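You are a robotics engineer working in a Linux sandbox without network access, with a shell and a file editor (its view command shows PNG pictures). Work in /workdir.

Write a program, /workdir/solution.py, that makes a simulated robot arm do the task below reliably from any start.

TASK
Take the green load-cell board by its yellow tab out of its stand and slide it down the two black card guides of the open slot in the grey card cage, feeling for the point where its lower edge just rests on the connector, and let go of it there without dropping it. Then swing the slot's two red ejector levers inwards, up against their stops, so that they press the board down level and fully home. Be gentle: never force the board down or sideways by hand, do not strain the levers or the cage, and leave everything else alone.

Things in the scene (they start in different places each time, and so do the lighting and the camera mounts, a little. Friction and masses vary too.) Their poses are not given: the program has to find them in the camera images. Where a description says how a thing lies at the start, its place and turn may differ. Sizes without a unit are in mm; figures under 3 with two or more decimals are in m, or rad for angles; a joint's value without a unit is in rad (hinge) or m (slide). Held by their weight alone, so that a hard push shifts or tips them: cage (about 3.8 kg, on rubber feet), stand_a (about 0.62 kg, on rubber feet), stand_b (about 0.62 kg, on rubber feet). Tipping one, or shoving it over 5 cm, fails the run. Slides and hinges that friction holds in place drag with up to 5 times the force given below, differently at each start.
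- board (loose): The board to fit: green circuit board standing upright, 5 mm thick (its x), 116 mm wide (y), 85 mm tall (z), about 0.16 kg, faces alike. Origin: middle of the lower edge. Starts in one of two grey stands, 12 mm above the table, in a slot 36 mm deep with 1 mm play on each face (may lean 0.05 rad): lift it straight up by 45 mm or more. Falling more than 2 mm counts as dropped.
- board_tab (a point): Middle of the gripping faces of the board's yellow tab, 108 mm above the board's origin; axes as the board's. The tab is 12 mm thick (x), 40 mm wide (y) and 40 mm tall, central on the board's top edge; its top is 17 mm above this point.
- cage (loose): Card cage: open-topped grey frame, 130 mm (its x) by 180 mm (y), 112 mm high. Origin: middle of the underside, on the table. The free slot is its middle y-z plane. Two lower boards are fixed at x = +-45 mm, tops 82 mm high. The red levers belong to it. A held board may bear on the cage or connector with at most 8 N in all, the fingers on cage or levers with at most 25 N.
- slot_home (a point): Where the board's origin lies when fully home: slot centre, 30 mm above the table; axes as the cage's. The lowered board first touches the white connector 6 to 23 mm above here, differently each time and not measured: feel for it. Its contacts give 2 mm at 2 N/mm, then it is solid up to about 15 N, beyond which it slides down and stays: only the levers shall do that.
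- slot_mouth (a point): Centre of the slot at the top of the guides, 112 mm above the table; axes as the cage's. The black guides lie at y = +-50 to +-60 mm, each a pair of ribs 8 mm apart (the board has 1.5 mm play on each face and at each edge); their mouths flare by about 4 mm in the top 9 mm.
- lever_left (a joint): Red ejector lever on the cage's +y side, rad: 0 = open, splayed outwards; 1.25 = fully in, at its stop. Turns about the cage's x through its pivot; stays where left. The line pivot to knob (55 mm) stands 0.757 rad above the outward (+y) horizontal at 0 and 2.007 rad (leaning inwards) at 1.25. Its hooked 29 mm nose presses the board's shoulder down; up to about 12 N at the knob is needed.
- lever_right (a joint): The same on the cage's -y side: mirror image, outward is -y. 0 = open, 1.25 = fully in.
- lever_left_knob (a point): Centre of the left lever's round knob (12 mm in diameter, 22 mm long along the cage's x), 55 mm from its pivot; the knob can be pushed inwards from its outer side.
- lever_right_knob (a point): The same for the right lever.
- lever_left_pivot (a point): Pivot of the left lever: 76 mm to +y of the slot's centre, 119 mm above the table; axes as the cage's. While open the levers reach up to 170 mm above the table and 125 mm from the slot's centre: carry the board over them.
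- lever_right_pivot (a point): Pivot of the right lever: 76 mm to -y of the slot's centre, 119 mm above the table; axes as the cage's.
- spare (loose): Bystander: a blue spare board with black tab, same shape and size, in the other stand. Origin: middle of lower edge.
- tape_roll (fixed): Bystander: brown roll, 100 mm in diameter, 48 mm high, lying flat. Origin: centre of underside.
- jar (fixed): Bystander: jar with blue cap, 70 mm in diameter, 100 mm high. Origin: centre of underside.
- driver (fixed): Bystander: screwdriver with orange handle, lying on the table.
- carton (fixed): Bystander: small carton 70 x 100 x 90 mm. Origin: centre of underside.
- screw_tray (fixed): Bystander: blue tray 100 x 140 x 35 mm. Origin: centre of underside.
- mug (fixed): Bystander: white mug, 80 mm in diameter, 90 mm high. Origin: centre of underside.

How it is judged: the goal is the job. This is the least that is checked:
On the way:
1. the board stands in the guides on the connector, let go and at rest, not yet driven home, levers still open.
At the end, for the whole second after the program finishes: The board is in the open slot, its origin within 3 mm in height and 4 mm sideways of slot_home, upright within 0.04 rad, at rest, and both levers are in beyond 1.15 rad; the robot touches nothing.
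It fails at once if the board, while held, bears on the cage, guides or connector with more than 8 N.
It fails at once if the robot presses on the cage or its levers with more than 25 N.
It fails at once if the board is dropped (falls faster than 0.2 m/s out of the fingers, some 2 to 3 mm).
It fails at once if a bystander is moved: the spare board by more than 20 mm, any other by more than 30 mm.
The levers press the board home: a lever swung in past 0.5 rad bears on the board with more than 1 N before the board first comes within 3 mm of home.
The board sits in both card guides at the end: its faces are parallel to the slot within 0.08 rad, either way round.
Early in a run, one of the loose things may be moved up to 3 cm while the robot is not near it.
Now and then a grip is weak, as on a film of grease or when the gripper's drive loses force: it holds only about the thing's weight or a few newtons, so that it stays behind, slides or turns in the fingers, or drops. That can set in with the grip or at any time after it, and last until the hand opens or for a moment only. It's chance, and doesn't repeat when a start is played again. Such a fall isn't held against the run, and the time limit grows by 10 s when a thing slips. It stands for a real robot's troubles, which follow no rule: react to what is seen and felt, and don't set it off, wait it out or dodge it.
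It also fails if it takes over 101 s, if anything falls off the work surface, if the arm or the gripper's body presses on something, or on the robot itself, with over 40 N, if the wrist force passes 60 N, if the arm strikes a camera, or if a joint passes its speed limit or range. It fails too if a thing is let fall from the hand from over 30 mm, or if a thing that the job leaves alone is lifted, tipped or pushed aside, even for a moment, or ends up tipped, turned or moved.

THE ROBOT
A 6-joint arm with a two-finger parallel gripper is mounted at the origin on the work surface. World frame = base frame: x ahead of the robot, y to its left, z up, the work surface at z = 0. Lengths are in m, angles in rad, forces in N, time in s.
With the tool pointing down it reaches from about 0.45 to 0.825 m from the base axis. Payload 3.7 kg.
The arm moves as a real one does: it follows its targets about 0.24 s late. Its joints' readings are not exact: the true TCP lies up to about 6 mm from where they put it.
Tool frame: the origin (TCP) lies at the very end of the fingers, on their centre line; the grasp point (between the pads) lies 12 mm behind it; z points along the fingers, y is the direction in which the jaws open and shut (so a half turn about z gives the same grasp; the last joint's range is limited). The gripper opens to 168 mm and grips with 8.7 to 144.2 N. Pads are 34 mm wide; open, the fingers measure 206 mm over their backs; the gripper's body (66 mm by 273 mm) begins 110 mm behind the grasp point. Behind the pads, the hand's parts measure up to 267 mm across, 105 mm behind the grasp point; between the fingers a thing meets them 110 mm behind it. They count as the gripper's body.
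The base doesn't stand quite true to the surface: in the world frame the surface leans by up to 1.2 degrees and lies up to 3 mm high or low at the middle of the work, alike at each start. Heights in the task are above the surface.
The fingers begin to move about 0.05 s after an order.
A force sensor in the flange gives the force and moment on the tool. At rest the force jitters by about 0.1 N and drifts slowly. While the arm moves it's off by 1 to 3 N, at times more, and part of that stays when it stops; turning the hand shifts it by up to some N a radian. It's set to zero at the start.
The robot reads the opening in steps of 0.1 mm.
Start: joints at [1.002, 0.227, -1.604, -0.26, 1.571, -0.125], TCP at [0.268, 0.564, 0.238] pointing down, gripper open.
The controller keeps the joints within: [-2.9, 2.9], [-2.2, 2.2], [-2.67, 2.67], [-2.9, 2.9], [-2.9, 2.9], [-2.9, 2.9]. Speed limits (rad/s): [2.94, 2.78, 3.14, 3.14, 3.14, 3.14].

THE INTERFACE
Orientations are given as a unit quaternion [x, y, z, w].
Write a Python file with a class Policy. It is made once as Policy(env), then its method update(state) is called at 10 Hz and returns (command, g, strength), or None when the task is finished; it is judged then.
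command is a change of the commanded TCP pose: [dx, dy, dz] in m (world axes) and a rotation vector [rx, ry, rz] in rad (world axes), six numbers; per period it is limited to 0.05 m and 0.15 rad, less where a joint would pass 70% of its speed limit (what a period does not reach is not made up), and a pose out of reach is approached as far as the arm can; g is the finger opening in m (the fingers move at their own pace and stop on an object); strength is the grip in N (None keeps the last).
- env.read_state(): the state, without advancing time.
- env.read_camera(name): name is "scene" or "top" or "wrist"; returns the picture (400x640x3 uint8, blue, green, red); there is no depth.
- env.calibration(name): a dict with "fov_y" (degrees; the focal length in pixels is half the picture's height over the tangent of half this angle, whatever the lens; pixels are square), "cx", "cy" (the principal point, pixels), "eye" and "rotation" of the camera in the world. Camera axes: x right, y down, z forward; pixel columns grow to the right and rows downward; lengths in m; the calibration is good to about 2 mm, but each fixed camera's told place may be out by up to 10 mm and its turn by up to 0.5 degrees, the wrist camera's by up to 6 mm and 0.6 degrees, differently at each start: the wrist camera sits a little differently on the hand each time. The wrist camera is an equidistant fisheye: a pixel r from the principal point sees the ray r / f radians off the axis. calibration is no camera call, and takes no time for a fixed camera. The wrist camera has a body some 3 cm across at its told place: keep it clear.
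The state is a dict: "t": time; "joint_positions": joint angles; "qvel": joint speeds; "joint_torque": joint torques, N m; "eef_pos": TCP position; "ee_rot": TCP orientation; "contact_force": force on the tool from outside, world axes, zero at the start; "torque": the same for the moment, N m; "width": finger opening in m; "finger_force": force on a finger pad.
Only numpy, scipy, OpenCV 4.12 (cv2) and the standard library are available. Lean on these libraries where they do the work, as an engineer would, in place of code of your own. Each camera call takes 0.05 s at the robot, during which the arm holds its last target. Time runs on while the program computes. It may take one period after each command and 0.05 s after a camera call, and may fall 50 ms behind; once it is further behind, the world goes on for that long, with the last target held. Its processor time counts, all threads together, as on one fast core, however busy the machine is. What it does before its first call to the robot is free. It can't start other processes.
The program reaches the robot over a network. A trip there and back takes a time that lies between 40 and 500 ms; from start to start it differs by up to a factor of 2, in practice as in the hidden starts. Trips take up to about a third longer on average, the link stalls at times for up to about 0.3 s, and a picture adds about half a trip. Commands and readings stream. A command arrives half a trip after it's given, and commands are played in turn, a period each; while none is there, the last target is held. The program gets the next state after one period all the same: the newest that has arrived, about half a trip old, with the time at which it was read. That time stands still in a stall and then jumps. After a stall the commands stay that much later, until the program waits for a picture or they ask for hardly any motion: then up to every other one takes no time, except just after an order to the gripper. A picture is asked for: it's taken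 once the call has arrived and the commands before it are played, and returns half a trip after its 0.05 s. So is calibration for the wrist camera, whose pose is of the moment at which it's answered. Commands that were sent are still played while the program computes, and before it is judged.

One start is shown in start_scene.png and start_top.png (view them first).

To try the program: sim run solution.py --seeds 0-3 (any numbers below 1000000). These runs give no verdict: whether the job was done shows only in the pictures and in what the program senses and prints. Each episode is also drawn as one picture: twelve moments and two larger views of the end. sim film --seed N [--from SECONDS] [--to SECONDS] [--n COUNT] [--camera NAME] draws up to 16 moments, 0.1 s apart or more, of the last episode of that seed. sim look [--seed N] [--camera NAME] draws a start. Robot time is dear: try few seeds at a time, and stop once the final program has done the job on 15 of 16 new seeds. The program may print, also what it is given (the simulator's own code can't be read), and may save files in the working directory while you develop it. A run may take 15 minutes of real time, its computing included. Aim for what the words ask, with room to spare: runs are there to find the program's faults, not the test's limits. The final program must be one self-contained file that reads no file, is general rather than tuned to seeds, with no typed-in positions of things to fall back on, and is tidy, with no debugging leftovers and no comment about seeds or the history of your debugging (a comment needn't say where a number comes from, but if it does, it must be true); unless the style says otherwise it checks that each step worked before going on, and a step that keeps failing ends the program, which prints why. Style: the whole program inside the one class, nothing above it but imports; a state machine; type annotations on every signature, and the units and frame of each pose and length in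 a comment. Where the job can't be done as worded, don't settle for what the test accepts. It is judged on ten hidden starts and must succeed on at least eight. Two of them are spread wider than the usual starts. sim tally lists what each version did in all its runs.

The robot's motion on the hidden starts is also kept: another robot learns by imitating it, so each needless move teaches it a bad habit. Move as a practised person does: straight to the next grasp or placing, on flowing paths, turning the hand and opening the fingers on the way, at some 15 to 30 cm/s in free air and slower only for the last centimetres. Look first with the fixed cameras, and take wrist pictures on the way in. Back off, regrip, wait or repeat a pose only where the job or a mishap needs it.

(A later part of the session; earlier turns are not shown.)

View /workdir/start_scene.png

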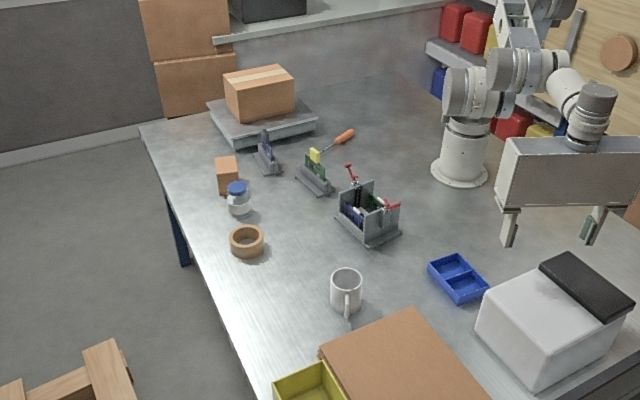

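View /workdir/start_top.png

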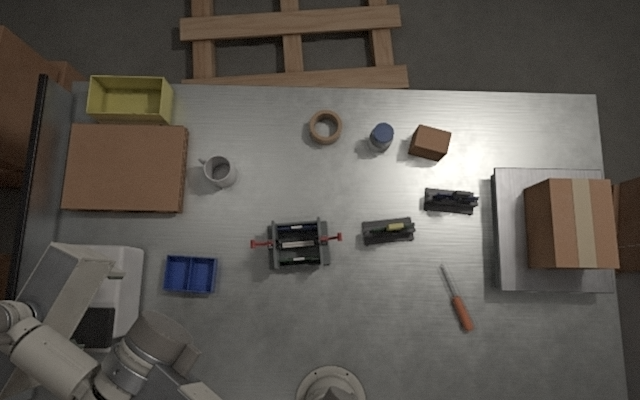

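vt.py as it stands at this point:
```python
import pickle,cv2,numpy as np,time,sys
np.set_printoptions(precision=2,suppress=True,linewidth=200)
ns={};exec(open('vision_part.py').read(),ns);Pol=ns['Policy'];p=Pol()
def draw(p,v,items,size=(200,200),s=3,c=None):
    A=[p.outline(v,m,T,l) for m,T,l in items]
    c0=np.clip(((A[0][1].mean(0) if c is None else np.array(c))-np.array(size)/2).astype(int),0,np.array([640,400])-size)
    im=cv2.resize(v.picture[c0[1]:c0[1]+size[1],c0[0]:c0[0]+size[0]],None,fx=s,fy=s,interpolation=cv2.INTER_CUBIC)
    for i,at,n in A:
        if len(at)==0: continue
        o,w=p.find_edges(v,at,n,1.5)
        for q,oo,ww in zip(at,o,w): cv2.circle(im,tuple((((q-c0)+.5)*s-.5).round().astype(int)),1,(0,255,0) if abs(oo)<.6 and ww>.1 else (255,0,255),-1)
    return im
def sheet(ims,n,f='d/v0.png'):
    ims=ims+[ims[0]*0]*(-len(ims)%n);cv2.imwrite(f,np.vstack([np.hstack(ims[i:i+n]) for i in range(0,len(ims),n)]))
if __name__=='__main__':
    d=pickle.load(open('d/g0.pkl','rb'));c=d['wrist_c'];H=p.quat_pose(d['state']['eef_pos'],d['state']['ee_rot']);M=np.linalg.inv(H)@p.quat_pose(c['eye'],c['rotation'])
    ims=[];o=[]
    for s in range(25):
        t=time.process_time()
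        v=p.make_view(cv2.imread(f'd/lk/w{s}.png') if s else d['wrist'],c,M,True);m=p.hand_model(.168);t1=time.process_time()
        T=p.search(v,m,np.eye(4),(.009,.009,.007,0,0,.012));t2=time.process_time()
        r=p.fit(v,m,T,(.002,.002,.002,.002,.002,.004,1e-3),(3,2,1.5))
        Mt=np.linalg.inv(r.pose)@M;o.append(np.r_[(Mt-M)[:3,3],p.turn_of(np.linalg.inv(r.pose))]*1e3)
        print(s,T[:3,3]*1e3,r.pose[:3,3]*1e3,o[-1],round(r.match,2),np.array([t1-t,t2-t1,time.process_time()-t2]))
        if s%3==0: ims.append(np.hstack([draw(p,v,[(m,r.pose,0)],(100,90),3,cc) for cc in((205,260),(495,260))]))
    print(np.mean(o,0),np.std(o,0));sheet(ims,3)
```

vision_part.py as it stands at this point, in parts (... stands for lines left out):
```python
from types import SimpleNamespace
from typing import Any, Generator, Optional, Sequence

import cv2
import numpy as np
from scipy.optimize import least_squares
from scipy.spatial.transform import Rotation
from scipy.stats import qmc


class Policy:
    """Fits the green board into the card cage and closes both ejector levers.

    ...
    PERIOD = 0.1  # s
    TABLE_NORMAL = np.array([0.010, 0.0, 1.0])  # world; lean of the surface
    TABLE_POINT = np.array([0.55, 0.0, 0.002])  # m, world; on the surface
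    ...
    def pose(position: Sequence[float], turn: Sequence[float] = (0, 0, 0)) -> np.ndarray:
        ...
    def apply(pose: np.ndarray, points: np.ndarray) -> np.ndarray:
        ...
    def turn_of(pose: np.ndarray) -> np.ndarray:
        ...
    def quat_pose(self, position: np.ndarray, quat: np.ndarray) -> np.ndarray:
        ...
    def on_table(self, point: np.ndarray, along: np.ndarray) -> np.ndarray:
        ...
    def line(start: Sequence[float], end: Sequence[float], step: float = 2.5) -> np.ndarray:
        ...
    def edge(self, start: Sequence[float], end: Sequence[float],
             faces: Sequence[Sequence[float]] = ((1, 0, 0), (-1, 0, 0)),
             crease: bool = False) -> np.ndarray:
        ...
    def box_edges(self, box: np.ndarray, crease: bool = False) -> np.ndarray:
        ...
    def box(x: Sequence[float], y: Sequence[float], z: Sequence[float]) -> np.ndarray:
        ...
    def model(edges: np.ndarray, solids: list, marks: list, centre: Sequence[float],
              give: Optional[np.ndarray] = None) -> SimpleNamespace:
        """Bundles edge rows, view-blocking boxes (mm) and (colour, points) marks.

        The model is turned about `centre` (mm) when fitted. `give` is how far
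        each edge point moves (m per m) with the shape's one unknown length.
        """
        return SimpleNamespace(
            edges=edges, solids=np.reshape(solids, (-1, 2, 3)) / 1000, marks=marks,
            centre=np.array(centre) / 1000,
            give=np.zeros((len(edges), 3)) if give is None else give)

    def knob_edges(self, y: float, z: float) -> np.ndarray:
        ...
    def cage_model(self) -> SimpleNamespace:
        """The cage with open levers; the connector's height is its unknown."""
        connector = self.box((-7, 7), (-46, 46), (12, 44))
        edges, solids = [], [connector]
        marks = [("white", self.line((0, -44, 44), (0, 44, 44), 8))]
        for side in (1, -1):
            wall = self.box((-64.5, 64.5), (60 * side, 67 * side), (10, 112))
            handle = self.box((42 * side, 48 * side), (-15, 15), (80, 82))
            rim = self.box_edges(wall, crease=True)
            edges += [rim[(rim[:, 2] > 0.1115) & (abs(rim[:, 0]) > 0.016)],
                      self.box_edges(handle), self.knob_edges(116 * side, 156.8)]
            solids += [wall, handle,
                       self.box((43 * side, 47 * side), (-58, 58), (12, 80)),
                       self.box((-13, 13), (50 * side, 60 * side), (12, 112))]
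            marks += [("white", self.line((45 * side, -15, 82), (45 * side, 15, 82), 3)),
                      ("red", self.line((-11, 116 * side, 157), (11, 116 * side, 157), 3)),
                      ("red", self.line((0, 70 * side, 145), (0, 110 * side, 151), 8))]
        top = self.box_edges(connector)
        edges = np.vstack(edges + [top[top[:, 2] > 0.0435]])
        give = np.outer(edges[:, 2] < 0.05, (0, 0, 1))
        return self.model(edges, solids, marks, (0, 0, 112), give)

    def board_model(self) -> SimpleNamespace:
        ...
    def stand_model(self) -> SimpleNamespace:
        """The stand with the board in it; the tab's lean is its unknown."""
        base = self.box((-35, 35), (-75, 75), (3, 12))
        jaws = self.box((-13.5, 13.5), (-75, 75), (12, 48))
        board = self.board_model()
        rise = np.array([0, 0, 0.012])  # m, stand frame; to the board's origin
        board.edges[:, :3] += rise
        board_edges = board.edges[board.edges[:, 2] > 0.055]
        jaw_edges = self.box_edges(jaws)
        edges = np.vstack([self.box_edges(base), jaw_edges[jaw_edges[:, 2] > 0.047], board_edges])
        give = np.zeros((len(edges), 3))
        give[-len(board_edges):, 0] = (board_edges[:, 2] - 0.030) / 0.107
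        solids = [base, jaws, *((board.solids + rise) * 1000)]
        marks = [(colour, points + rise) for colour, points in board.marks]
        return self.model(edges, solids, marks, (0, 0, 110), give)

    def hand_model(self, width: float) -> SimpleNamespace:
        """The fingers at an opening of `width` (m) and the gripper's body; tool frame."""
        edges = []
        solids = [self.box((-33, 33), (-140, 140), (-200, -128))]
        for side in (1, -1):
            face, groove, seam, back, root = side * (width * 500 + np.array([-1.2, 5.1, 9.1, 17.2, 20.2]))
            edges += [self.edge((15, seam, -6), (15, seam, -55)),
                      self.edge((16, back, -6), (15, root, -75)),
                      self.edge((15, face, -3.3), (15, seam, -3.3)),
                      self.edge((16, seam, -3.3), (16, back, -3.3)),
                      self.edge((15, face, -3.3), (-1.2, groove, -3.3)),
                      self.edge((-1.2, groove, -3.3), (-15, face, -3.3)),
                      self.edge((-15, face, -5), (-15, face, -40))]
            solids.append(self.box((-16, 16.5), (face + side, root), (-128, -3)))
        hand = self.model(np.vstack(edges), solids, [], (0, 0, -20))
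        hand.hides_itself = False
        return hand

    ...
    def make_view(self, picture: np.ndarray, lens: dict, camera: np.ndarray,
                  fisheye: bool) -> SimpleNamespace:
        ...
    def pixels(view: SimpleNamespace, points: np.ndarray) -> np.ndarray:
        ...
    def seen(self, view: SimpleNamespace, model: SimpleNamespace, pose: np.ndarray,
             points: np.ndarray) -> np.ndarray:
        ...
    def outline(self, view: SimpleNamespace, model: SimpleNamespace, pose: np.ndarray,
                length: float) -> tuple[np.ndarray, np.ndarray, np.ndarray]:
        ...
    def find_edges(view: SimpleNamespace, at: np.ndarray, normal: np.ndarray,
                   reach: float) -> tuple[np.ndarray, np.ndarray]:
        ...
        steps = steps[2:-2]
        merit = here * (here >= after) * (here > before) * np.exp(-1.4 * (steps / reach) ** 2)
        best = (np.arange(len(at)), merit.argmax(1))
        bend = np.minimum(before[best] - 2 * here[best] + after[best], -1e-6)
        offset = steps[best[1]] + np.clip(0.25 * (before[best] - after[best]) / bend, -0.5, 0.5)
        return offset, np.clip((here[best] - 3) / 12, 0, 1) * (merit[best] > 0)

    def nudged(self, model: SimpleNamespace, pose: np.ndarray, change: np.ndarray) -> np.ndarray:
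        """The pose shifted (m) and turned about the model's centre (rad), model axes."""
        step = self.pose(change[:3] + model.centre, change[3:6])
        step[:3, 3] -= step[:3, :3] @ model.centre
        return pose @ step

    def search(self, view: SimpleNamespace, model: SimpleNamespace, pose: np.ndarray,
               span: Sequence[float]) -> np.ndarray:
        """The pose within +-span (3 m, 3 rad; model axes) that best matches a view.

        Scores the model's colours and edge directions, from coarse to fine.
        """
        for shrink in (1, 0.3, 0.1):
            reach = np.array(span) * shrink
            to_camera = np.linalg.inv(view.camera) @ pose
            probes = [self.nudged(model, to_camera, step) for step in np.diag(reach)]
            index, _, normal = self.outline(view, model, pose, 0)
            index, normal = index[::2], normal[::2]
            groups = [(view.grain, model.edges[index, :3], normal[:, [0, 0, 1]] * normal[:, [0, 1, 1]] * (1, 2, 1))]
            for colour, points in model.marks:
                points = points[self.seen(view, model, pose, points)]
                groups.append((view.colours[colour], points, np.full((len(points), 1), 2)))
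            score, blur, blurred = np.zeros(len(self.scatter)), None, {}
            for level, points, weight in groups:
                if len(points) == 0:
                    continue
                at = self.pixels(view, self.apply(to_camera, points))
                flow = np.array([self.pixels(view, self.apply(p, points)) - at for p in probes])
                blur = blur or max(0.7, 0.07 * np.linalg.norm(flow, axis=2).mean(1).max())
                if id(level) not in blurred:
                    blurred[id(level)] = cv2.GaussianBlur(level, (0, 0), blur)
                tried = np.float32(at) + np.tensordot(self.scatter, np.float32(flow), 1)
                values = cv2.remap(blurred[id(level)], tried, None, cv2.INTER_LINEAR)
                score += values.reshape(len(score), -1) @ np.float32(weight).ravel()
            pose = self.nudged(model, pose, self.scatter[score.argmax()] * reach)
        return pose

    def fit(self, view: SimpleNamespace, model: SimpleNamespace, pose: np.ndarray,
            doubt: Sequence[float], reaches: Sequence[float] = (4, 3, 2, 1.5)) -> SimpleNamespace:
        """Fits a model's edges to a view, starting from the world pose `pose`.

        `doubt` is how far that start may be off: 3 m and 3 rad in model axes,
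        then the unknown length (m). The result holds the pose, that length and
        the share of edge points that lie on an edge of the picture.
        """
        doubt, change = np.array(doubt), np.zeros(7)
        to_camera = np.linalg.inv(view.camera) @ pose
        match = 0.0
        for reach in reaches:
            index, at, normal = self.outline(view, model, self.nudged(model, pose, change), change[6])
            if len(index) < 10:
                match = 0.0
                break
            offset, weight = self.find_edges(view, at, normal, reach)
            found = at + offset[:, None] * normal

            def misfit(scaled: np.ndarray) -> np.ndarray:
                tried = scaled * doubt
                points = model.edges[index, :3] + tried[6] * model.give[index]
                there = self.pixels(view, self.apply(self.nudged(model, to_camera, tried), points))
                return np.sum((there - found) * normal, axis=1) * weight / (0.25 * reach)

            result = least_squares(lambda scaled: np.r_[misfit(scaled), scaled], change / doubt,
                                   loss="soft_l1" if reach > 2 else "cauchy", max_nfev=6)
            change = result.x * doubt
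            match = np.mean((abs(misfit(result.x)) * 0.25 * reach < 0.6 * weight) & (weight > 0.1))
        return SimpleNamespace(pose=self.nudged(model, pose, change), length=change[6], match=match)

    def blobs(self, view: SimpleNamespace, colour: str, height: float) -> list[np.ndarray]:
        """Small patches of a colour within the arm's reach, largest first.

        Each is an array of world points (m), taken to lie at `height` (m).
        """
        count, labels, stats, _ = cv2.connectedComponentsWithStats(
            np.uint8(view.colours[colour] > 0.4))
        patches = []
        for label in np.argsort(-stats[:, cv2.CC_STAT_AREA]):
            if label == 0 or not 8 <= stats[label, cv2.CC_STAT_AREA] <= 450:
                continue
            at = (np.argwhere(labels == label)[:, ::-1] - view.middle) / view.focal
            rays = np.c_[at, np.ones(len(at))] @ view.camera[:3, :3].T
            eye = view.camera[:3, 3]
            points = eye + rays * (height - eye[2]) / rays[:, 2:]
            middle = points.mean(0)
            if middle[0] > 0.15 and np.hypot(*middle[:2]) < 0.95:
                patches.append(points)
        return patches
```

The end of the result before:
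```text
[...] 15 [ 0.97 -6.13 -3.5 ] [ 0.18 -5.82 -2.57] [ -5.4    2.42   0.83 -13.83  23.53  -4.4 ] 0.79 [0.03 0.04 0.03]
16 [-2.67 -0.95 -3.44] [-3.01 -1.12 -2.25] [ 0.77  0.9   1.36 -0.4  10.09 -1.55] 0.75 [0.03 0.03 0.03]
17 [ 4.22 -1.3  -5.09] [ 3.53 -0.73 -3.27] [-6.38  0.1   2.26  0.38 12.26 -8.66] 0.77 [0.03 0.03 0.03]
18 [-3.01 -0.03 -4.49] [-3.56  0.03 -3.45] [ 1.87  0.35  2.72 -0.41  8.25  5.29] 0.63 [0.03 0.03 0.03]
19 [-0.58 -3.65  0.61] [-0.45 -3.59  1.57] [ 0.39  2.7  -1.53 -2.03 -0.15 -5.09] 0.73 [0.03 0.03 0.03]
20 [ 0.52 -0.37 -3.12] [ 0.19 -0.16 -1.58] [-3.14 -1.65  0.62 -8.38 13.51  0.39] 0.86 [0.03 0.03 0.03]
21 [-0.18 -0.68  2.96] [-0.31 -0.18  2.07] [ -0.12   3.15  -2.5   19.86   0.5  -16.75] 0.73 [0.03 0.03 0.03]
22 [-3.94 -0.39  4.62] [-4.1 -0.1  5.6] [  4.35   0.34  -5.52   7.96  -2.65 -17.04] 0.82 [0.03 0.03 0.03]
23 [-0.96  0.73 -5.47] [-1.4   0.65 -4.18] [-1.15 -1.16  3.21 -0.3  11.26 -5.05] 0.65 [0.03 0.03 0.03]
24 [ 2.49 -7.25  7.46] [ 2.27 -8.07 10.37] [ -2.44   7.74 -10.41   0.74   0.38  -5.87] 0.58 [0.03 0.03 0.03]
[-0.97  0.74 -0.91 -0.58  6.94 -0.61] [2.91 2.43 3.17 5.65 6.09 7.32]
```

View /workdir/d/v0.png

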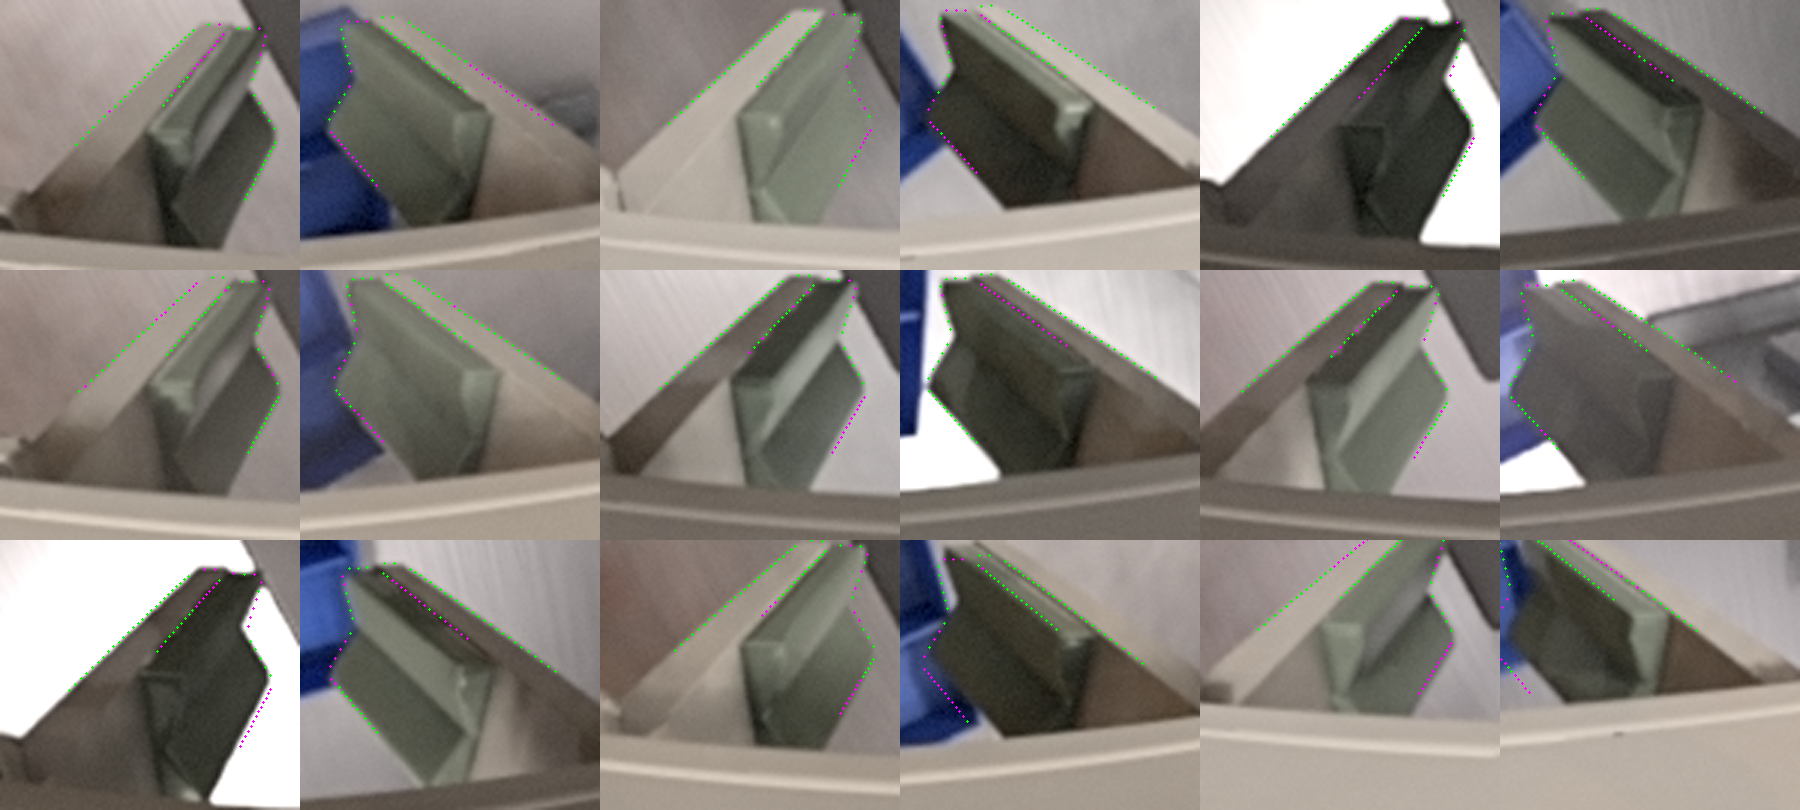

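```bash
cd /workdir; python3 - <<'E'
s=open('vision_part.py').read()
s=s.replace('''            edges += [self.edge((15, seam, -6), (15, seam, -55)),''','''            inside = (-0.3, -side, 0)  # the groove shows only from well inside the pad
            edges += [self.edge((15, seam, -6), (15, seam, -55)),
                      self.edge((15, face + side, -6), (15, face + side, -55), ((1, 0, 0), inside)),''')
s=s.replace("(-1.2, groove, -3.3)),","(-1.2, groove, -3.3), ((0, 0, 1), inside)),").replace("(-15, face, -3.3)),","(-15, face, -3.3), ((0, 0, 1), inside)),").replace("(-15, face, -40))]","(-15, face, -40), ((0, 0, 1), inside))]")
a=s.index('    def nudged');b=s.index('    def blobs(')
s=s[:a]+'''    def nudged(self, model: SimpleNamespace, pose: np.ndarray, change: np.ndarray) -> np.ndarray:
        """The pose shifted (m) and turned about the model's centre (rad), model axes."""
        step = self.pose(change[:3] + model.centre, change[3:6])
        step[:3, 3] -= step[:3, :3] @ model.centre
        return pose @ step

    def flow(self, view: SimpleNamespace, model: SimpleNamespace, pose: np.ndarray,
             points: np.ndarray, give: np.ndarray) -> tuple[np.ndarray, np.ndarray]:
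        """Pixels of points (m, model frame) and their rates with the seven unknowns."""
        to_camera = np.linalg.inv(view.camera) @ pose
        axes = np.eye(3)[:, None]
        moves = np.concatenate([axes + 0 * points, np.cross(axes, points - model.centre), [give]])
        at = self.pixels(view, self.apply(to_camera, points))
        return at, (self.pixels(view, self.apply(to_camera, points + 1e-4 * moves)) - at) / 1e-4

    def search(self, sights: list, pose: np.ndarray, span: Sequence[float]) -> np.ndarray:
        """The pose within +-span (3 m, 3 rad; model axes) that best fits the sights.

        A sight is a (view, model) pair. Colours and edge directions are scored,
        from coarse to fine.
        """
        for shrink in (1, 0.3, 0.1):
            reach = np.array(span) * shrink
            score = np.zeros(len(self.scatter))
            for view, model in sights:
                index, _, normal = (part[::2] for part in self.outline(view, model, pose, 0))
                across = normal[:, [0, 0, 1]] * normal[:, [0, 1, 1]] * (1, 2, 1)
                groups = [(view.grain, model.edges[index, :3], across)]
                for colour, points in model.marks.items():
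                    points = points[self.seen(view, model, pose, points)]
                    groups.append((view.colours[colour], points, np.full(len(points), 2)))
                for level, points, weight in groups:
                    if len(points) == 0:
                        continue
                    at, rates = self.flow(view, model, pose, points, 0 * points)
                    rates = np.float32(rates[:6] * reach[:, None, None])
                    blur = max(0.7, 0.07 * np.linalg.norm(rates, axis=2).mean(1).max())
                    tried = np.float32(at) + np.tensordot(self.scatter, rates, 1)
                    values = cv2.remap(cv2.GaussianBlur(level, (0, 0), blur), tried, None, cv2.INTER_LINEAR)
                    score += values.reshape(len(score), -1) @ np.float32(weight).ravel()
            pose = self.nudged(model, pose, self.scatter[score.argmax()] * reach)
        return pose

    def fit(self, sights: list, pose: np.ndarray, doubt: Sequence[float]) -> SimpleNamespace:
        """Fits the edges of (view, model) sights, starting from `pose`.

        `doubt` is how far that start may be off: 3 m and 3 rad in model axes,
        then the unknown length (m). The result holds the pose, that length and
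        the share of edge points that lie on an edge of the picture.
        """
        doubt = np.array(doubt)
        change, match = np.zeros(7), 0.0
        for reach in (3.5, 3, 2, 1.5, 1.5):  # pixels
            rows = []
            for view, model in sights:
                guess = self.nudged(model, pose, change)
                index, at, normal = self.outline(view, model, guess, change[6])
                if len(index) < 10:
                    return SimpleNamespace(pose=pose, length=0.0, match=0.0)
                give = model.give[index]
                _, rates = self.flow(view, model, guess, model.edges[index, :3] + change[6] * give, give)
                rows.append(np.c_[np.sum(rates * normal, axis=2).T, *self.find_edges(view, at, normal, reach)])
            rates, offset, weight = np.split(np.vstack(rows), [7, 8], axis=1)
            noise, step = 0.35 * reach, np.zeros(7)  # pixels; m and rad
            for _ in range(6):
                miss = offset - rates @ step[:, None]
                trust = weight / noise / np.sqrt(1 + (1.5 * miss / noise) ** 2)
                step = np.linalg.lstsq(np.vstack([rates * trust, np.diag(1 / doubt)]),
                                       np.r_[np.ravel(offset * trust), -change / doubt])[0]
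            change += step
            match = np.mean((abs(miss) < 0.6) & (weight > 0.1))
        return SimpleNamespace(pose=self.nudged(model, pose, change), length=change[6], match=match)

'''+s[b:]
s=s.replace('''            edges=edges, solids=np.reshape(solids, (-1, 2, 3)) / 1000, marks=marks,
''','''            edges=edges, solids=np.reshape(solids, (-1, 2, 3)) / 1000,
            marks={name: np.vstack([p for colour, p in marks if colour == name]) for name, _ in marks},
''').replace("for colour, points in board.marks]","for colour, points in board.marks.items()]").replace("from scipy.optimize import least_squares\n","")
open('vision_part.py','w').write(s)
E
sed -i 's/p.search(v,m,/p.search([(v,m)],/; s/p.fit(v,m,/p.fit([(v,m)],/; s/,(3,2,1.5))/)/' vt.py; OMP_NUM_THREADS=1 OPENBLAS_NUM_THREADS=1 python3 vt.py
cat > vt2.py <<'E'
from vt import *
P,L=pickle.load(open('d/s0.pkl','rb'))
W=[q for q in P if q['n']=='wrist'];H=lambda q:p.quat_pose(q['st']['eef_pos'],q['st']['ee_rot'])
c=W[0]['c'];M=np.linalg.inv(H(W[0]))@p.quat_pose(c['eye'],c['rotation'])
S=[(p.make_view(W[i]['im'],c,M,True),p.hand_model(W[i]['st']['width'])) for i in (0,9)]
r=p.fit(S,p.search(S,np.eye(4),(.009,.009,.007,0,0,.012)),(.002,.002,.002,.002,.002,.004,1e-3));print(r.pose[:3,3]*1e3,p.turn_of(r.pose)*1e3,r.match)
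ims=[draw(p,S[1][0],[(S[1][1],r.pose,0)])];M=np.linalg.inv(r.pose)@M
def show(n,r,t): print(n,r.pose[:3,3]*1e3,r.pose[:3,2]*1e3,round(np.arctan2(r.pose[1,0],r.pose[0,0]),3),round(r.length*1e3,1),round(r.match,2),round(time.process_time()-t,3))
tc=P[1]['c'];v=p.make_view(P[1]['im'],tc,p.quat_pose(tc['eye'],tc['rotation']),False)
red=p.blobs(v,'red',.145);ye=p.blobs(v,'yellow',.13);print([(len(b),b.mean(0)) for b in red+ye])
a,b=red[0].mean(0),red[1].mean(0);cage=p.on_table((a+b)/2,(a-b)*np.sign((a-b)[1]));d=np.linalg.svd(ye[0]-ye[0].mean(0))[2][0];st=p.on_table(ye[0].mean(0),d*np.sign(d[1]))
cm,sm=p.cage_model(),p.stand_model()
t=time.process_time();r=p.fit([(v,cm)],p.search([(v,cm)],cage,(.02,.02,0,0,0,.12)),(.003,.003,1e-4,1e-4,1e-4,.03,.005));show('top cage',r,t);cage=r.pose;ims.append(draw(p,v,[(cm,r.pose,r.length)]))
t=time.process_time();r=p.fit([(v,sm)],p.search([(v,sm)],st,(.012,.012,0,0,0,.3)),(.003,.003,1e-4,1e-4,1e-4,.03,.003));show('top st',r,t);st=r.pose;ims.append(draw(p,v,[(sm,r.pose,r.length)]))
for i in (1,2,3,4,7,8,9,10,11):
    t=time.process_time();v=p.make_view(W[i]['im'],c,H(W[i])@M,True);v.blockers=[(p.hand_model(W[i]['st']['width']),H(W[i]))]
    m,T=(cm,cage) if i<8 else (sm,st)
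    r=p.fit([(v,m)],p.search([(v,m)],T,(.05,.05,.004,0,0,.12)),(.003,.003,.003,.008,.008,.02,.005 if i<8 else .003));show(i,r,t);ims.append(draw(p,v,[(m,r.pose,r.length)]))
sheet(ims,4)
E
OMP_NUM_THREADS=1 OPENBLAS_NUM_THREADS=1 python3 vt2.py
```

View /workdir/d/v0.png

```text
0 [-2.52  0.31 -1.67] [-2.65  0.59 -0.86] [ 2.74  0.03  0.84 -0.13  0.31  7.25] 0.65 [0.04 0.03 0.01]
1 [-2.05 -4.62 -0.49] [-1.85 -4.65  0.06] [ 1.48  5.43 -0.27  0.18  2.29  8.41] 0.82 [0.04 0.03 0.01]
2 [-3.29  1.24  0.85] [-3.46  0.99  1.27] [ 2.98 -1.38 -1.42  0.15  1.69 -4.68] 0.82 [0.03 0.03 0.01]
3 [ 1.29  0.04 -2.58] [ 1.22  0.06 -1.32] [-1.58  0.    1.17 -0.55  1.85  2.21] 0.71 [0.03 0.03 0.01]
4 [ 1.86 -0.84  4.33] [ 1.8  -0.88  5.11] [-1.67  1.96 -5.15 -0.65  0.64 14.35] 0.79 [0.04 0.03 0.01]
5 [4.97 0.34 2.15] [5.13 1.02 3.25] [-5.58 -1.3  -3.39 -0.21  1.76 -2.85] 0.73 [0.03 0.04 0.01]
6 [ 0.33  1.33 -5.5 ] [ 0.06  0.88 -3.26] [-0.18 -0.06  3.13 -0.39  1.56 10.49] 0.71 [0.04 0.03 0.01]
7 [ 0.43 -1.51 -2.26] [ 0.35 -1.48 -1.27] [-0.51  2.14  1.15 -0.5   1.48  8.84] 0.53 [0.03 0.03 0.01]
8 [-0.83 -2.   -1.48] [-0.83 -2.01 -0.71] [ 0.48  1.8   0.59  0.78  1.22 -4.36] 0.82 [0.03 0.03 0.01]
9 [ 1.25  1.57 -1.25] [ 1.27  1.93 -0.76] [-1.42 -1.82  0.69  0.13  0.79  0.95] 0.79 [0.03 0.03 0.01]
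10 [-3.   -4.22  3.28] [-2.71 -4.56  3.72] [ 2.35  5.25 -3.91 -0.56  2.25  9.14] 0.79 [0.03 0.03 0.01]
11 [-3.93  2.18  1.22] [-3.89  1.95  2.01] [ 3.79 -1.79 -2.07  0.59  0.48  0.37] 0.87 [0.03 0.03 0.01]
12 [ 2.42 -1.44 -4.22] [ 2.27 -1.27 -3.04] [-2.7   1.38  2.87  0.31  2.02  0.43] 0.72 [0.03 0.03 0.01]
13 [ 1.04  2.49 -3.02] [ 1.1   2.99 -2.05] [-1.02 -3.04  2.08  0.31 -0.53 -1.41] 0.79 [0.03 0.03 0.01]
14 [-2.16  0.69 -0.53] [-2.09  0.39  0.61] [ 1.91 -0.46 -0.67 -0.6   0.89  0.79] 0.73 [0.03 0.03 0.01]
15 [ 0.97 -6.13 -3.5 ] [ 0.79 -6.29 -2.87] [-1.35  6.65  2.62  0.64  2.74  2.57] 0.62 [0.03 0.03 0.01]
16 [-2.67 -0.95 -3.44] [-2.67 -1.11 -2.84] [ 2.24  1.1   2.66  0.62  1.81 -1.58] 0.71 [0.03 0.03 0.01]
17 [ 4.25 -1.62 -4.65] [ 3.86 -0.79 -3.59] [-4.46  0.38  3.4   1.18  2.01 -8.06] 0.72 [0.03 0.03 0.01]
18 [-2.96  0.26 -4.04] [-3.25  0.03 -3.64] [ 3.    0.27  3.51 -0.57  1.59  4.68] 0.64 [0.03 0.03 0.01]
19 [-0.58 -3.65  0.61] [-0.47 -3.61  1.57] [ 0.41  3.05 -1.55 -0.75 -0.09 -4.53] 0.71 [0.03 0.03 0.01]
20 [ 0.52 -0.51 -2.8 ] [ 0.54 -0.38 -1.69] [-1.02  0.79  1.46 -0.18  2.67  5.19] 0.77 [0.03 0.03 0.01]
21 [-0.18 -0.68  2.96] [-0.26  0.11  1.77] [ -0.23  -1.79  -1.8    1.71  -0.11 -23.76] 0.71 [0.03 0.03 0.01]
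22 [-3.94 -0.39  4.62] [-4.22 -0.02  5.48] [  3.71  -1.66  -5.52   0.93   0.23 -20.82] 0.79 [0.03 0.03 0.01]
23 [-0.96  0.73 -5.47] [-0.99  0.69 -5.  ] [ 0.43 -1.02  4.81  0.61  2.07 -5.27] 0.71 [0.03 0.03 0.01]
24 [ 2.49 -7.25  7.46] [ 2.28 -8.   10.18] [ -2.42   7.42 -10.2    0.05   0.22  -6.93] 0.57 [0.03 0.03 0.01]
[ 0.06  0.93 -0.2   0.12  1.27 -0.34] [2.42 2.73 3.4  0.63 0.91 8.66]
[-2.41  1.18 -1.35] [ 4.09 -0.96 -1.2 ] 0.6993006993006993
[(76, array([0.46, 0.13, 0.14])), (50, array([0.52, 0.33, 0.14])), (89, array([ 0.49, -0.1 ,  0.13]))]
top cage [492.19 227.91   2.58] [ 10.    -0.   999.95] -0.298 0.6 0.93 0.229
top st [492.48 -94.67   2.58] [ 10.    -0.   999.95] 0.434 0.6 0.52 0.127
1 [488.31 220.55   3.18] [ 10.35  -2.41 999.94] -0.296 4.3 0.89 0.163
2 [491.15 203.63   2.14] [  9.99   3.2  999.94] -0.296 2.4 0.85 0.136
3 [491.28 203.35   1.9 ] [ 13.88   3.52 999.9 ] -0.297 2.6 0.89 0.129
4 [491.37 204.28   2.56] [ 10.2   -0.26 999.95] -0.298 2.1 0.86 0.132
7 [491.18 203.1    0.49] [  8.6    6.9  999.94] -0.299 0.4 0.9 0.142
8 [ 490.18 -104.58    2.8 ] [ 14.26  17.32 999.75] 0.438 -0.3 0.67 0.122
9 [ 490.78 -103.69    0.5 ] [  3.9   11.26 999.93] 0.439 1.2 0.71 0.118
10 [ 488.52 -101.27    0.84] [  3.63   6.59 999.97] 0.433 0.6 0.83 0.129
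11 [ 490.39 -103.39    0.08] [  8.6   15.82 999.84] 0.432 0.9 0.78 0.119
```

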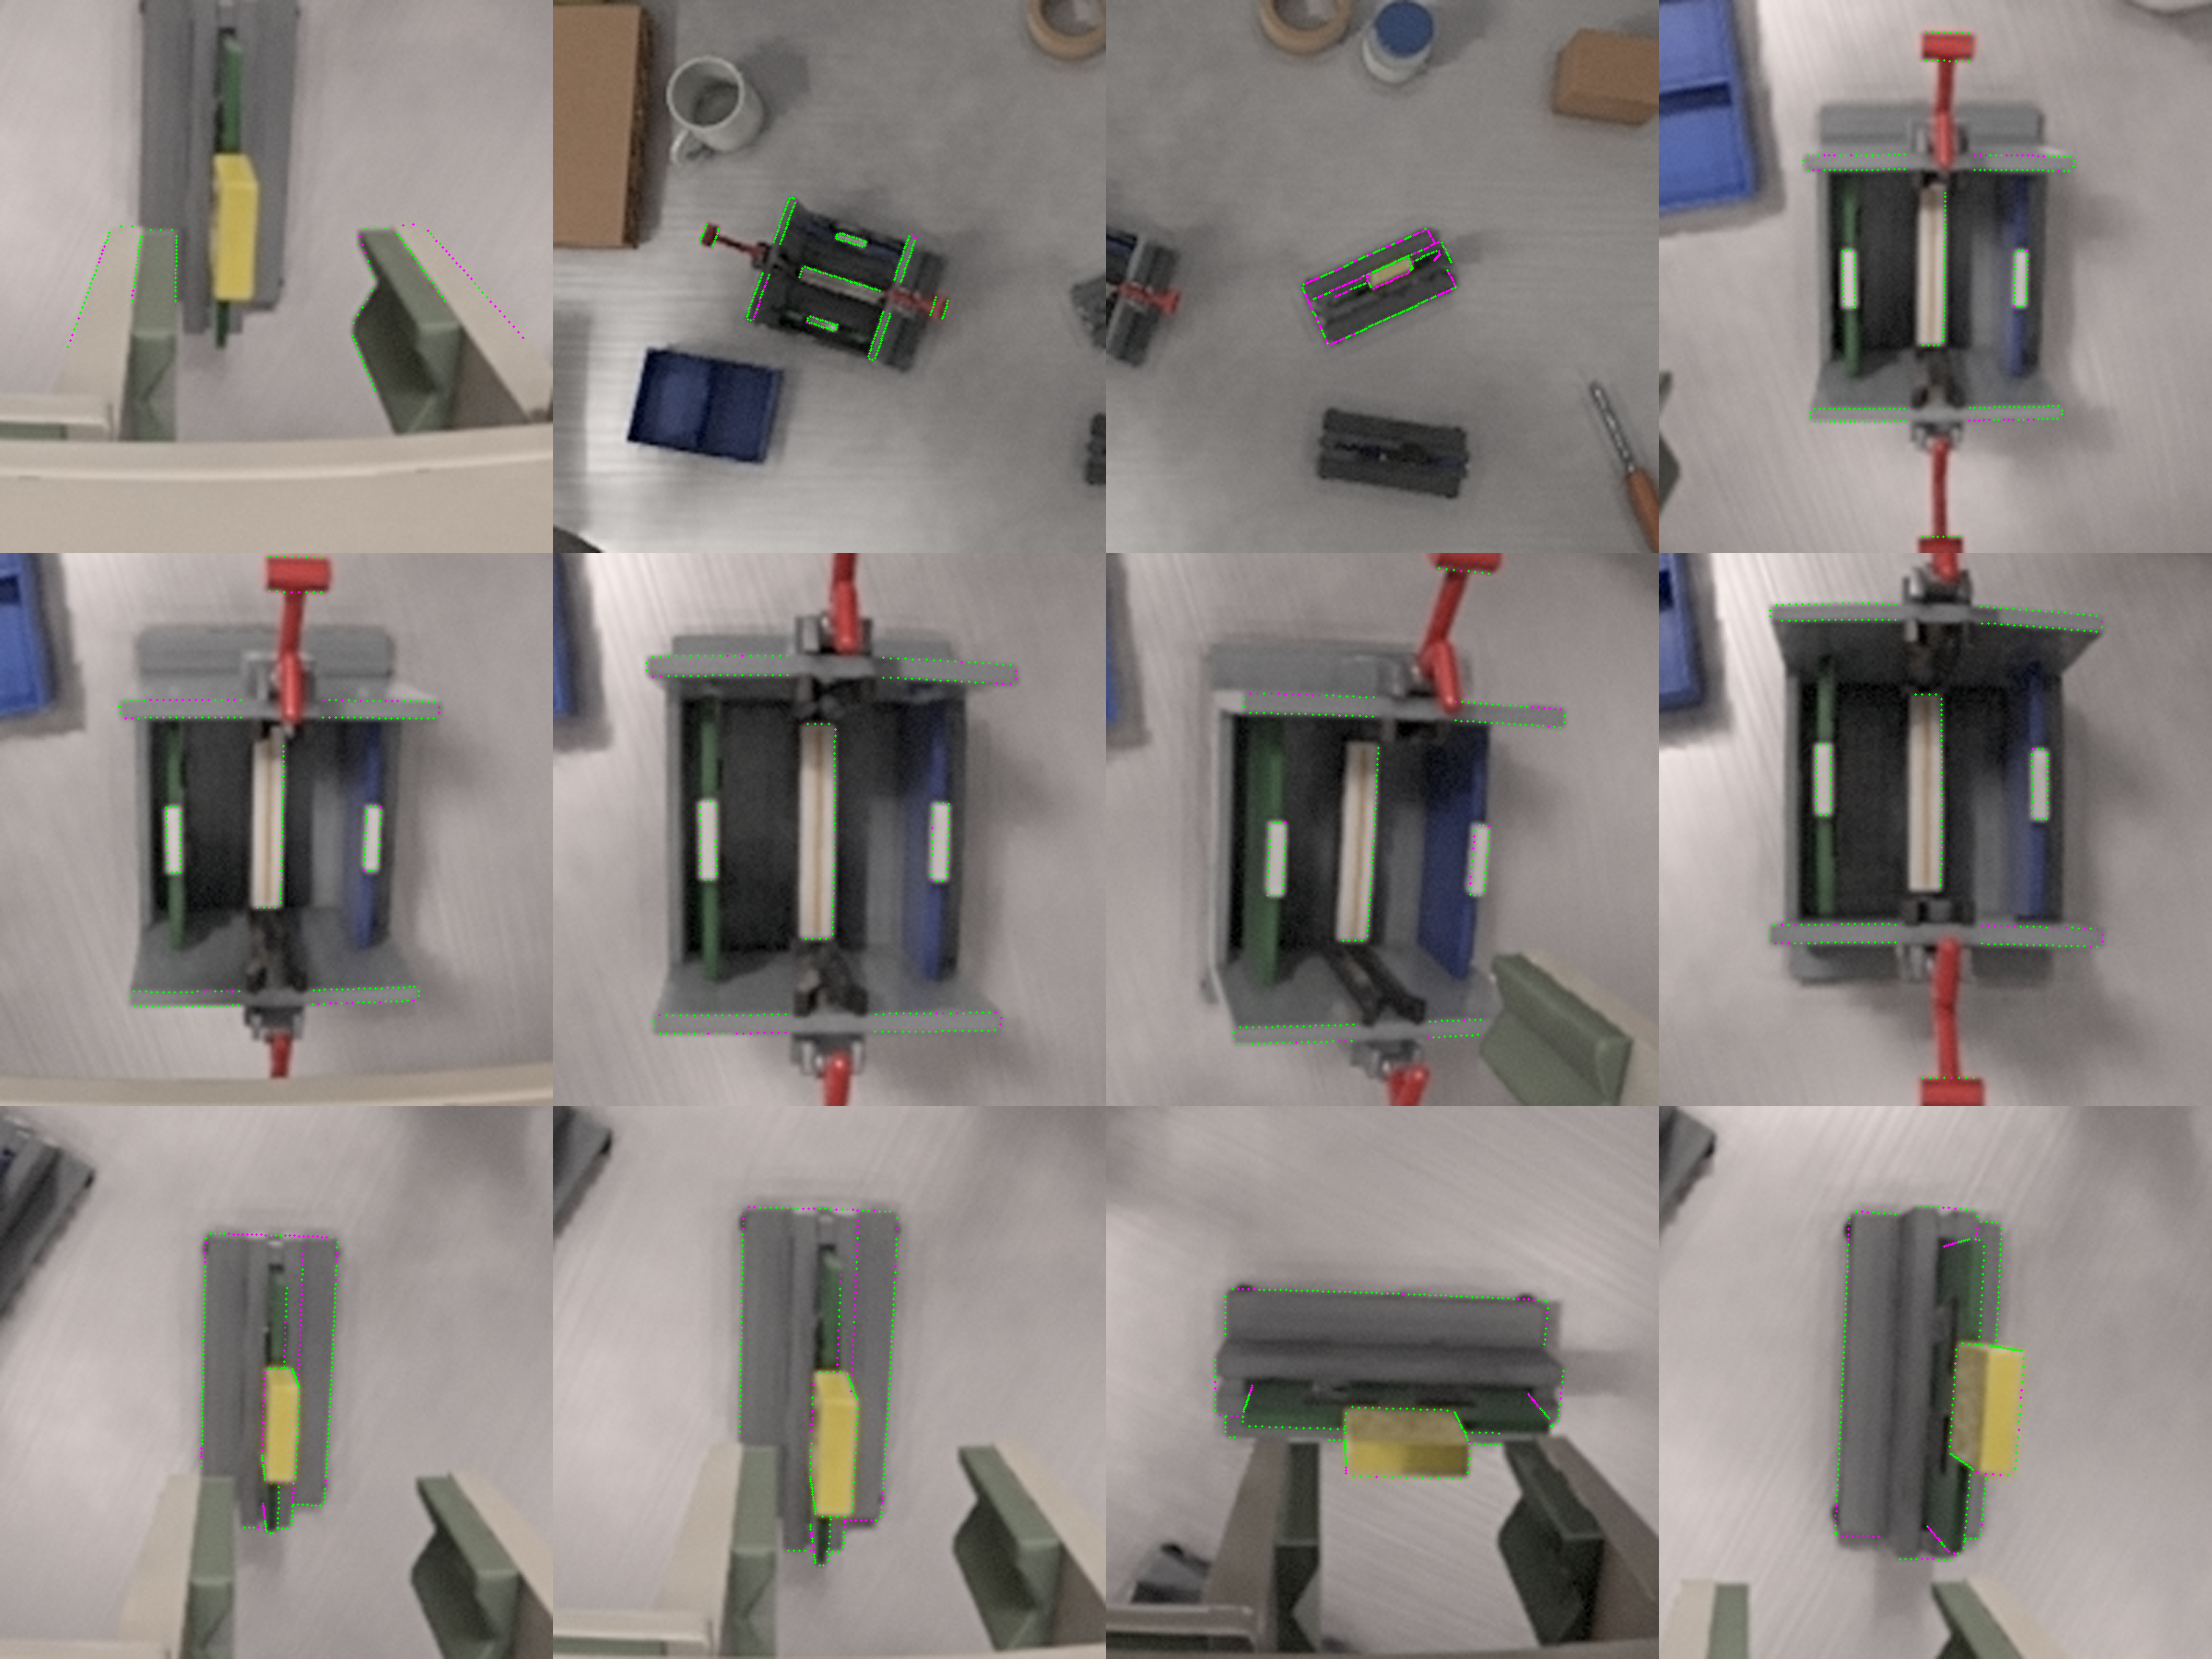

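```bash
cd /workdir; sed -i 's/top = self.box_edges(connector)/top = self.box_edges(connector, crease=True)/' vision_part.py
cat > motion_part.py <<'E'

    # ------------------------------------------------------------ robot access

    def __init__(self, env: Any) -> None:
        self.env = env
        self.cage_shape, self.stand_shape = self.cage_model(), self.stand_model()
        self.board_shape = self.board_model()
        # Tool in the board's frame: jaws across the tab, tips 6 mm above the shoulders.
        self.grip = self.pose((0, 0, 0.091), np.array([1, 1, 0]) * np.pi / np.sqrt(2))
        self.held = np.linalg.inv(self.grip)  # board in the tool frame
        self.now = env.read_state()
        self.goal = self.hand()  # commanded TCP pose
        self.opening, self.strength = self.now["width"], 15.0  # m, N
        self.visits: dict[str, int] = {}
        self.enter("survey")

    def enter(self, state: str) -> None:
        self.state = state
        self.visits[state] = self.visits.get(state, 0) + 1
        self.steps = getattr(self, state)() if state not in ("done", "stopped") else None

    def update(self, state: dict) -> Optional[tuple[np.ndarray, float, float]]:
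        self.now = state
        while self.steps is not None:
            try:
                goal = next(self.steps)
            except StopIteration as finished:
                self.enter(finished.value)
                continue
            command = np.r_[goal[:3, 3] - self.goal[:3, 3], self.turn_of(goal @ self.goal.T * 1)[:0],
                            Rotation.from_matrix(goal[:3, :3] @ self.goal[:3, :3].T).as_rotvec()]
            self.goal = goal
            return command, self.opening, self.strength
        return None

    def give_up(self, reason: str) -> str:
        print(f"Stopped in state '{self.state}': {reason}.")
        return "stopped"

    def hand(self) -> np.ndarray:
        """World pose of the TCP as the joints read."""
        return self.quat_pose(self.now["eef_pos"], self.now["ee_rot"])

    def wrist_view(self) -> SimpleNamespace:
        picture = self.env.read_camera("wrist")
        self.now = self.env.read_state()
        view = self.make_view(picture, self.lens, self.hand() @ self.mount, True)
        view.blockers = [(self.hand_model(self.now["width"]), self.hand())]
        return view

    def glide(self, *goals: np.ndarray, speed: float = 0.24, blend: float = 0.5) -> Generator:
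        """Flows through world poses."""
        def polar(pose: np.ndarray) -> np.ndarray:
            x, y, z = pose[:3, 3]
            return np.array([np.hypot(x, y), np.arctan2(y, x), z])

        start = last = self.goal
        legs, end, previous = [], 0.0, 0.0
        for goal in goals:
            turn = Rotation.from_matrix(goal[:3, :3] @ last[:3, :3].T).as_rotvec()
            length = np.linalg.norm(goal[:3, 3] - last[:3, 3])
            seconds = 0.3 + max(length / speed, np.linalg.norm(turn) / 0.8)
            begin = end - blend * min(previous, seconds)
            legs.append((begin, seconds, polar(goal) - polar(last), turn))
            last, end, previous = goal, begin + seconds, seconds
        for time in np.linspace(0, end, int(np.ceil(end / self.PERIOD)) + 1)[1:]:
            place, pose = polar(start), start.copy()
            for begin, seconds, shift, turn in legs:
                share = np.clip((time - begin) / seconds, 0, 1)
                share *= share * (3 - 2 * share)
                place += share * shift
                pose[:3, :3] = Rotation.from_rotvec(share * turn).as_matrix() @ pose[:3, :3]
            pose[:3, 3] = place[0] * np.cos(place[1]), place[0] * np.sin(place[1]), place[2]
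            yield pose

    def settle(self, within: float) -> Generator:
        for _ in range(12):
            before = self.now
            yield self.goal
            moved = np.linalg.norm(self.now["eef_pos"] - before["eef_pos"])
            away = np.linalg.norm(self.now["eef_pos"] - self.goal[:3, 3])
            if self.now["t"] > before["t"] and moved < within and away < 0.0012 + within:
                return

    def level(self, pose: np.ndarray, height: float) -> np.ndarray:
        return self.on_table(self.apply(pose, np.array([0, 0, height])), pose[:3, 1])

    # ------------------------------------------------------------------ states

    def survey(self) -> Generator:
        lens = self.env.calibration("top")
        view = self.make_view(self.env.read_camera("top"), lens, self.quat_pose(lens["eye"], lens["rotation"]), False)
        self.lens = self.env.calibration("wrist")
        self.mount = np.linalg.inv(self.hand()) @ self.quat_pose(self.lens["eye"], self.lens["rotation"])
        self.first = (self.make_view(self.env.read_camera("wrist"), self.lens, self.mount, True), self.hand_model(self.now["width"]))
        red, ye = self.blobs(view, "red", 0.145), self.blobs(view, "yellow", 0.13)
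        a, b = red[0].mean(0), red[1].mean(0)
        cage = self.on_table((a + b) / 2, (a - b) * np.sign((a - b)[1]))
        d = np.linalg.svd(ye[0] - ye[0].mean(0))[2][0]
        stand = self.on_table(ye[0].mean(0), d * np.sign(d[1]))
        flat = (.003, .003, 1e-4, 1e-4, 1e-4, .03, .004)
        s = [(view, self.cage_shape)]
        self.cage = self.fit(s, self.search(s, cage, (.02, .02, 0, 0, 0, .12)), flat).pose
        s = [(view, self.stand_shape)]
        self.stand = self.fit(s, self.search(s, stand, (.012, .012, 0, 0, 0, .3)), flat).pose
        return "reach"
        yield

    def reach(self) -> Generator:
        self.opening = 0.05
        over = self.stand @ self.pose((0, 0, 0.012 + 0.075)) @ self.grip
        high = over.copy()
        high[2, 3] = 0.22
        yield from self.glide(high, over, blend=1.0)
        yield from self.settle(0.001)
        view = self.wrist_view()
        view.camera = self.mount
        s = [self.first, (view, view.blockers[0][0])]
        blockers, view.blockers = view.blockers, []
        r = self.fit(s, self.search(s, np.eye(4), (.009, .009, .007, 0, 0, .012)), (.002, .002, .002, .002, .002, .004, 1e-3))
        self.mount = np.linalg.inv(r.pose) @ self.mount
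        view.camera, view.blockers = self.hand() @ self.mount, blockers
        s = [(view, self.stand_shape)]
        self.stand = self.fit(s, self.search(s, self.stand, (.05, .05, .004, 0, 0, .12)), (.003, .003, .003, .005, .005, .02, .003)).pose
        return "grasp"

    def grasp(self) -> Generator:
        board = self.stand @ self.pose((0, 0, 0.012))
        self.opening = 0.032
        yield from self.glide(board @ self.pose((0, 0, 0.055)) @ self.grip, board @ self.grip, speed=0.12, blend=0.7)
        yield from self.settle(0.001)
        self.wrist_view()
        self.opening = 0.0
        for _ in range(10):
            yield self.goal
        self.wrist_view()
        return "carry"

    def look_in(self) -> None:
        view = self.wrist_view()
        hand = self.hand()
        r = self.fit([(view, self.board_shape)], hand @ self.held, (.0005, .001, .001, .006, .005, .004, 1e-4))
        self.held = np.linalg.inv(hand) @ r.pose
        view.blockers.append((self.board_shape, r.pose))
        s = [(view, self.cage_shape)]
        self.cage = self.fit(s, self.search(s, self.cage, (.05, .05, .004, 0, 0, .12)), (.003, .003, .003, .005, .005, .02, .005)).pose

    def carry(self) -> Generator:
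        up = self.stand @ self.pose((0, 0, 0.19)) @ self.grip
        over = self.cage @ self.pose((0, 0, 0.19)) @ self.grip
        yield from self.glide(up, over, speed=0.2, blend=0.4)
        yield from self.settle(0.001)
        self.look_in()
        tool = np.linalg.inv(self.held)
        yield from self.glide(self.cage @ self.pose((0, 0, 0.18)) @ tool, self.cage @ self.pose((0, 0, 0.12)) @ tool, speed=0.1, blend=0.5)
        yield from self.settle(0.0003)
        self.look_in()
        return "insert"

    def insert(self) -> Generator:
        tool = np.linalg.inv(self.held)
        yield from self.glide(self.cage @ self.pose((0, 0, 0.118)) @ tool)
        yield from self.settle(0.0003)
        self.wrist_view()
        zero = self.now["contact_force"]
        z = 0.118
        while z > 0.03:
            f = (self.now["contact_force"] - zero) @ self.cage[:3, :3]
            if f[2] > (1.6 if z < .06 or z > .1 else 3) or np.hypot(*f[:2]) > 4:
                break
            z -= 0.0003 if z > 0.107 or z < 0.057 else 0.002
            yield self.cage @ self.pose((0, 0, z)) @ tool
        for _ in range(10):
            yield self.goal
        self.wrist_view()
        if z > 0.06:
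            return self.give_up("blocked")
        self.opening = 0.03
        for _ in range(6):
            yield self.goal
        self.wrist_view()
        yield from self.glide(self.at(0, 0.195))
        self.opening = 0
        yield from self.settle(0.001)
        self.wrist_view()
        for side in (1, -1):
            yield from self.glide(self.at(side * 0.146, 0.195), self.at(side * 0.146, 0.145), blend=0.3)
            yield from self.settle(0.001)
            zero = self.now["contact_force"]
            q = -0.1
            while q < 1.3:
                f = (self.now["contact_force"] - zero) @ self.cage[:3, :3]
                if np.linalg.norm(f) > 14 or (q > 1.2 and np.linalg.norm(f) > 12):
                    break
                q += 0.03 if q < 1.1 else 0.005
                a = 0.757 + q
                yield self.at(side * (0.076 + 0.055 * np.cos(a) + 0.023), 0.119 + 0.055 * np.sin(a) - np.interp(q, (0, 0.9), (0.012, 0.005)))
            print("lever", side, q)
            for _ in range(6):
                yield self.goal
            self.wrist_view()
            yield from self.glide(self.at(side * 0.085, 0.17), self.at(side * 0.085, 0.195))
        yield from self.settle(0.001)
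        self.wrist_view()
        return "done"

    def at(self, y: float, z: float) -> np.ndarray:
        pose = self.cage @ self.pose((0, y, z))
        pose[:3, :3] = pose[:3, :3] @ self.grip[:3, :3]
        return pose
E
sed -i 's/ self.turn_of(goal @ self.goal.T \* 1)\[:0\],//' motion_part.py
cat > dev_part.py <<'E'


import pickle, os
Base = Policy
class Policy(Base):
    def __init__(s, env):
        s.log=[]; s.pics=[]; s.fits=[]
        class E:
            def read_state(_): return env.read_state()
            def calibration(_,n): return env.calibration(n)
            def read_camera(_,n):
                im=env.read_camera(n)
                s.pics.append(dict(n=n,im=im,st=env.read_state(),state=s.state,c=env.calibration(n) if n!='wrist' else s.lens,mount=getattr(s,'mount',None),held=s.held,cage=getattr(s,'cage',None),stand=getattr(s,'stand',None)));return im
        super().__init__(E())
    def enter(s,n):
        s.trace=getattr(s,'trace','')+' %s@%.1f'%(n,s.now['t']);super().enter(n)
    def fit(s,sights,pose,doubt):
        r=super().fit(sights,pose,doubt);m=sights[-1][1]
        s.fits.append(dict(pic=len(s.pics)-1,name=next((k for k,v in vars(s).items() if v is m),'hand'),start=pose,pose=r.pose,length=r.length,match=r.match,camera=sights[-1][0].camera));return r
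    def update(s,st):
        try: o=super().update(st)
        except Exception:
            import traceback;traceback.print_exc();o=None
        s.log.append(dict(st=st,goal=s.goal,state=s.state,g=s.opening,cage=getattr(s,'cage',None),held=s.held))
        if not hasattr(s,'fn'): s.fn='/workdir/d/r%03d.pkl'%len([f for f in os.listdir('/workdir/d') if f.startswith('r')])
        if o is None or len(s.log)%10==0: pickle.dump((s.pics,s.log,s.fits),open(s.fn,'wb'))
        if o is None: print(s.fn,s.trace)
        return o
E
cat > mk.sh <<'E'
cat vision_part.py motion_part.py > solution.py; cat solution.py dev_part.py > dev.py
E
sh mk.sh; sim run dev.py --seeds 1
```

```text
seed 1: ran (21.37 s, 0.28 s of it while the program computed)
  peaks (forces smoothed over 0.04 s; joint_speed as a share of its limit): {'wrist_N': 29.01, 'joint_speed': 0.24}
  printed:
    Stopped in state 'insert': blocked.
    /workdir/d/r000.pkl  survey@0.0 reach@0.0 grasp@5.0 carry@7.8 insert@12.9 stopped@20.0
seed 1 drawn, picture: /workdir/pics/film_5_1.png
1 run
```

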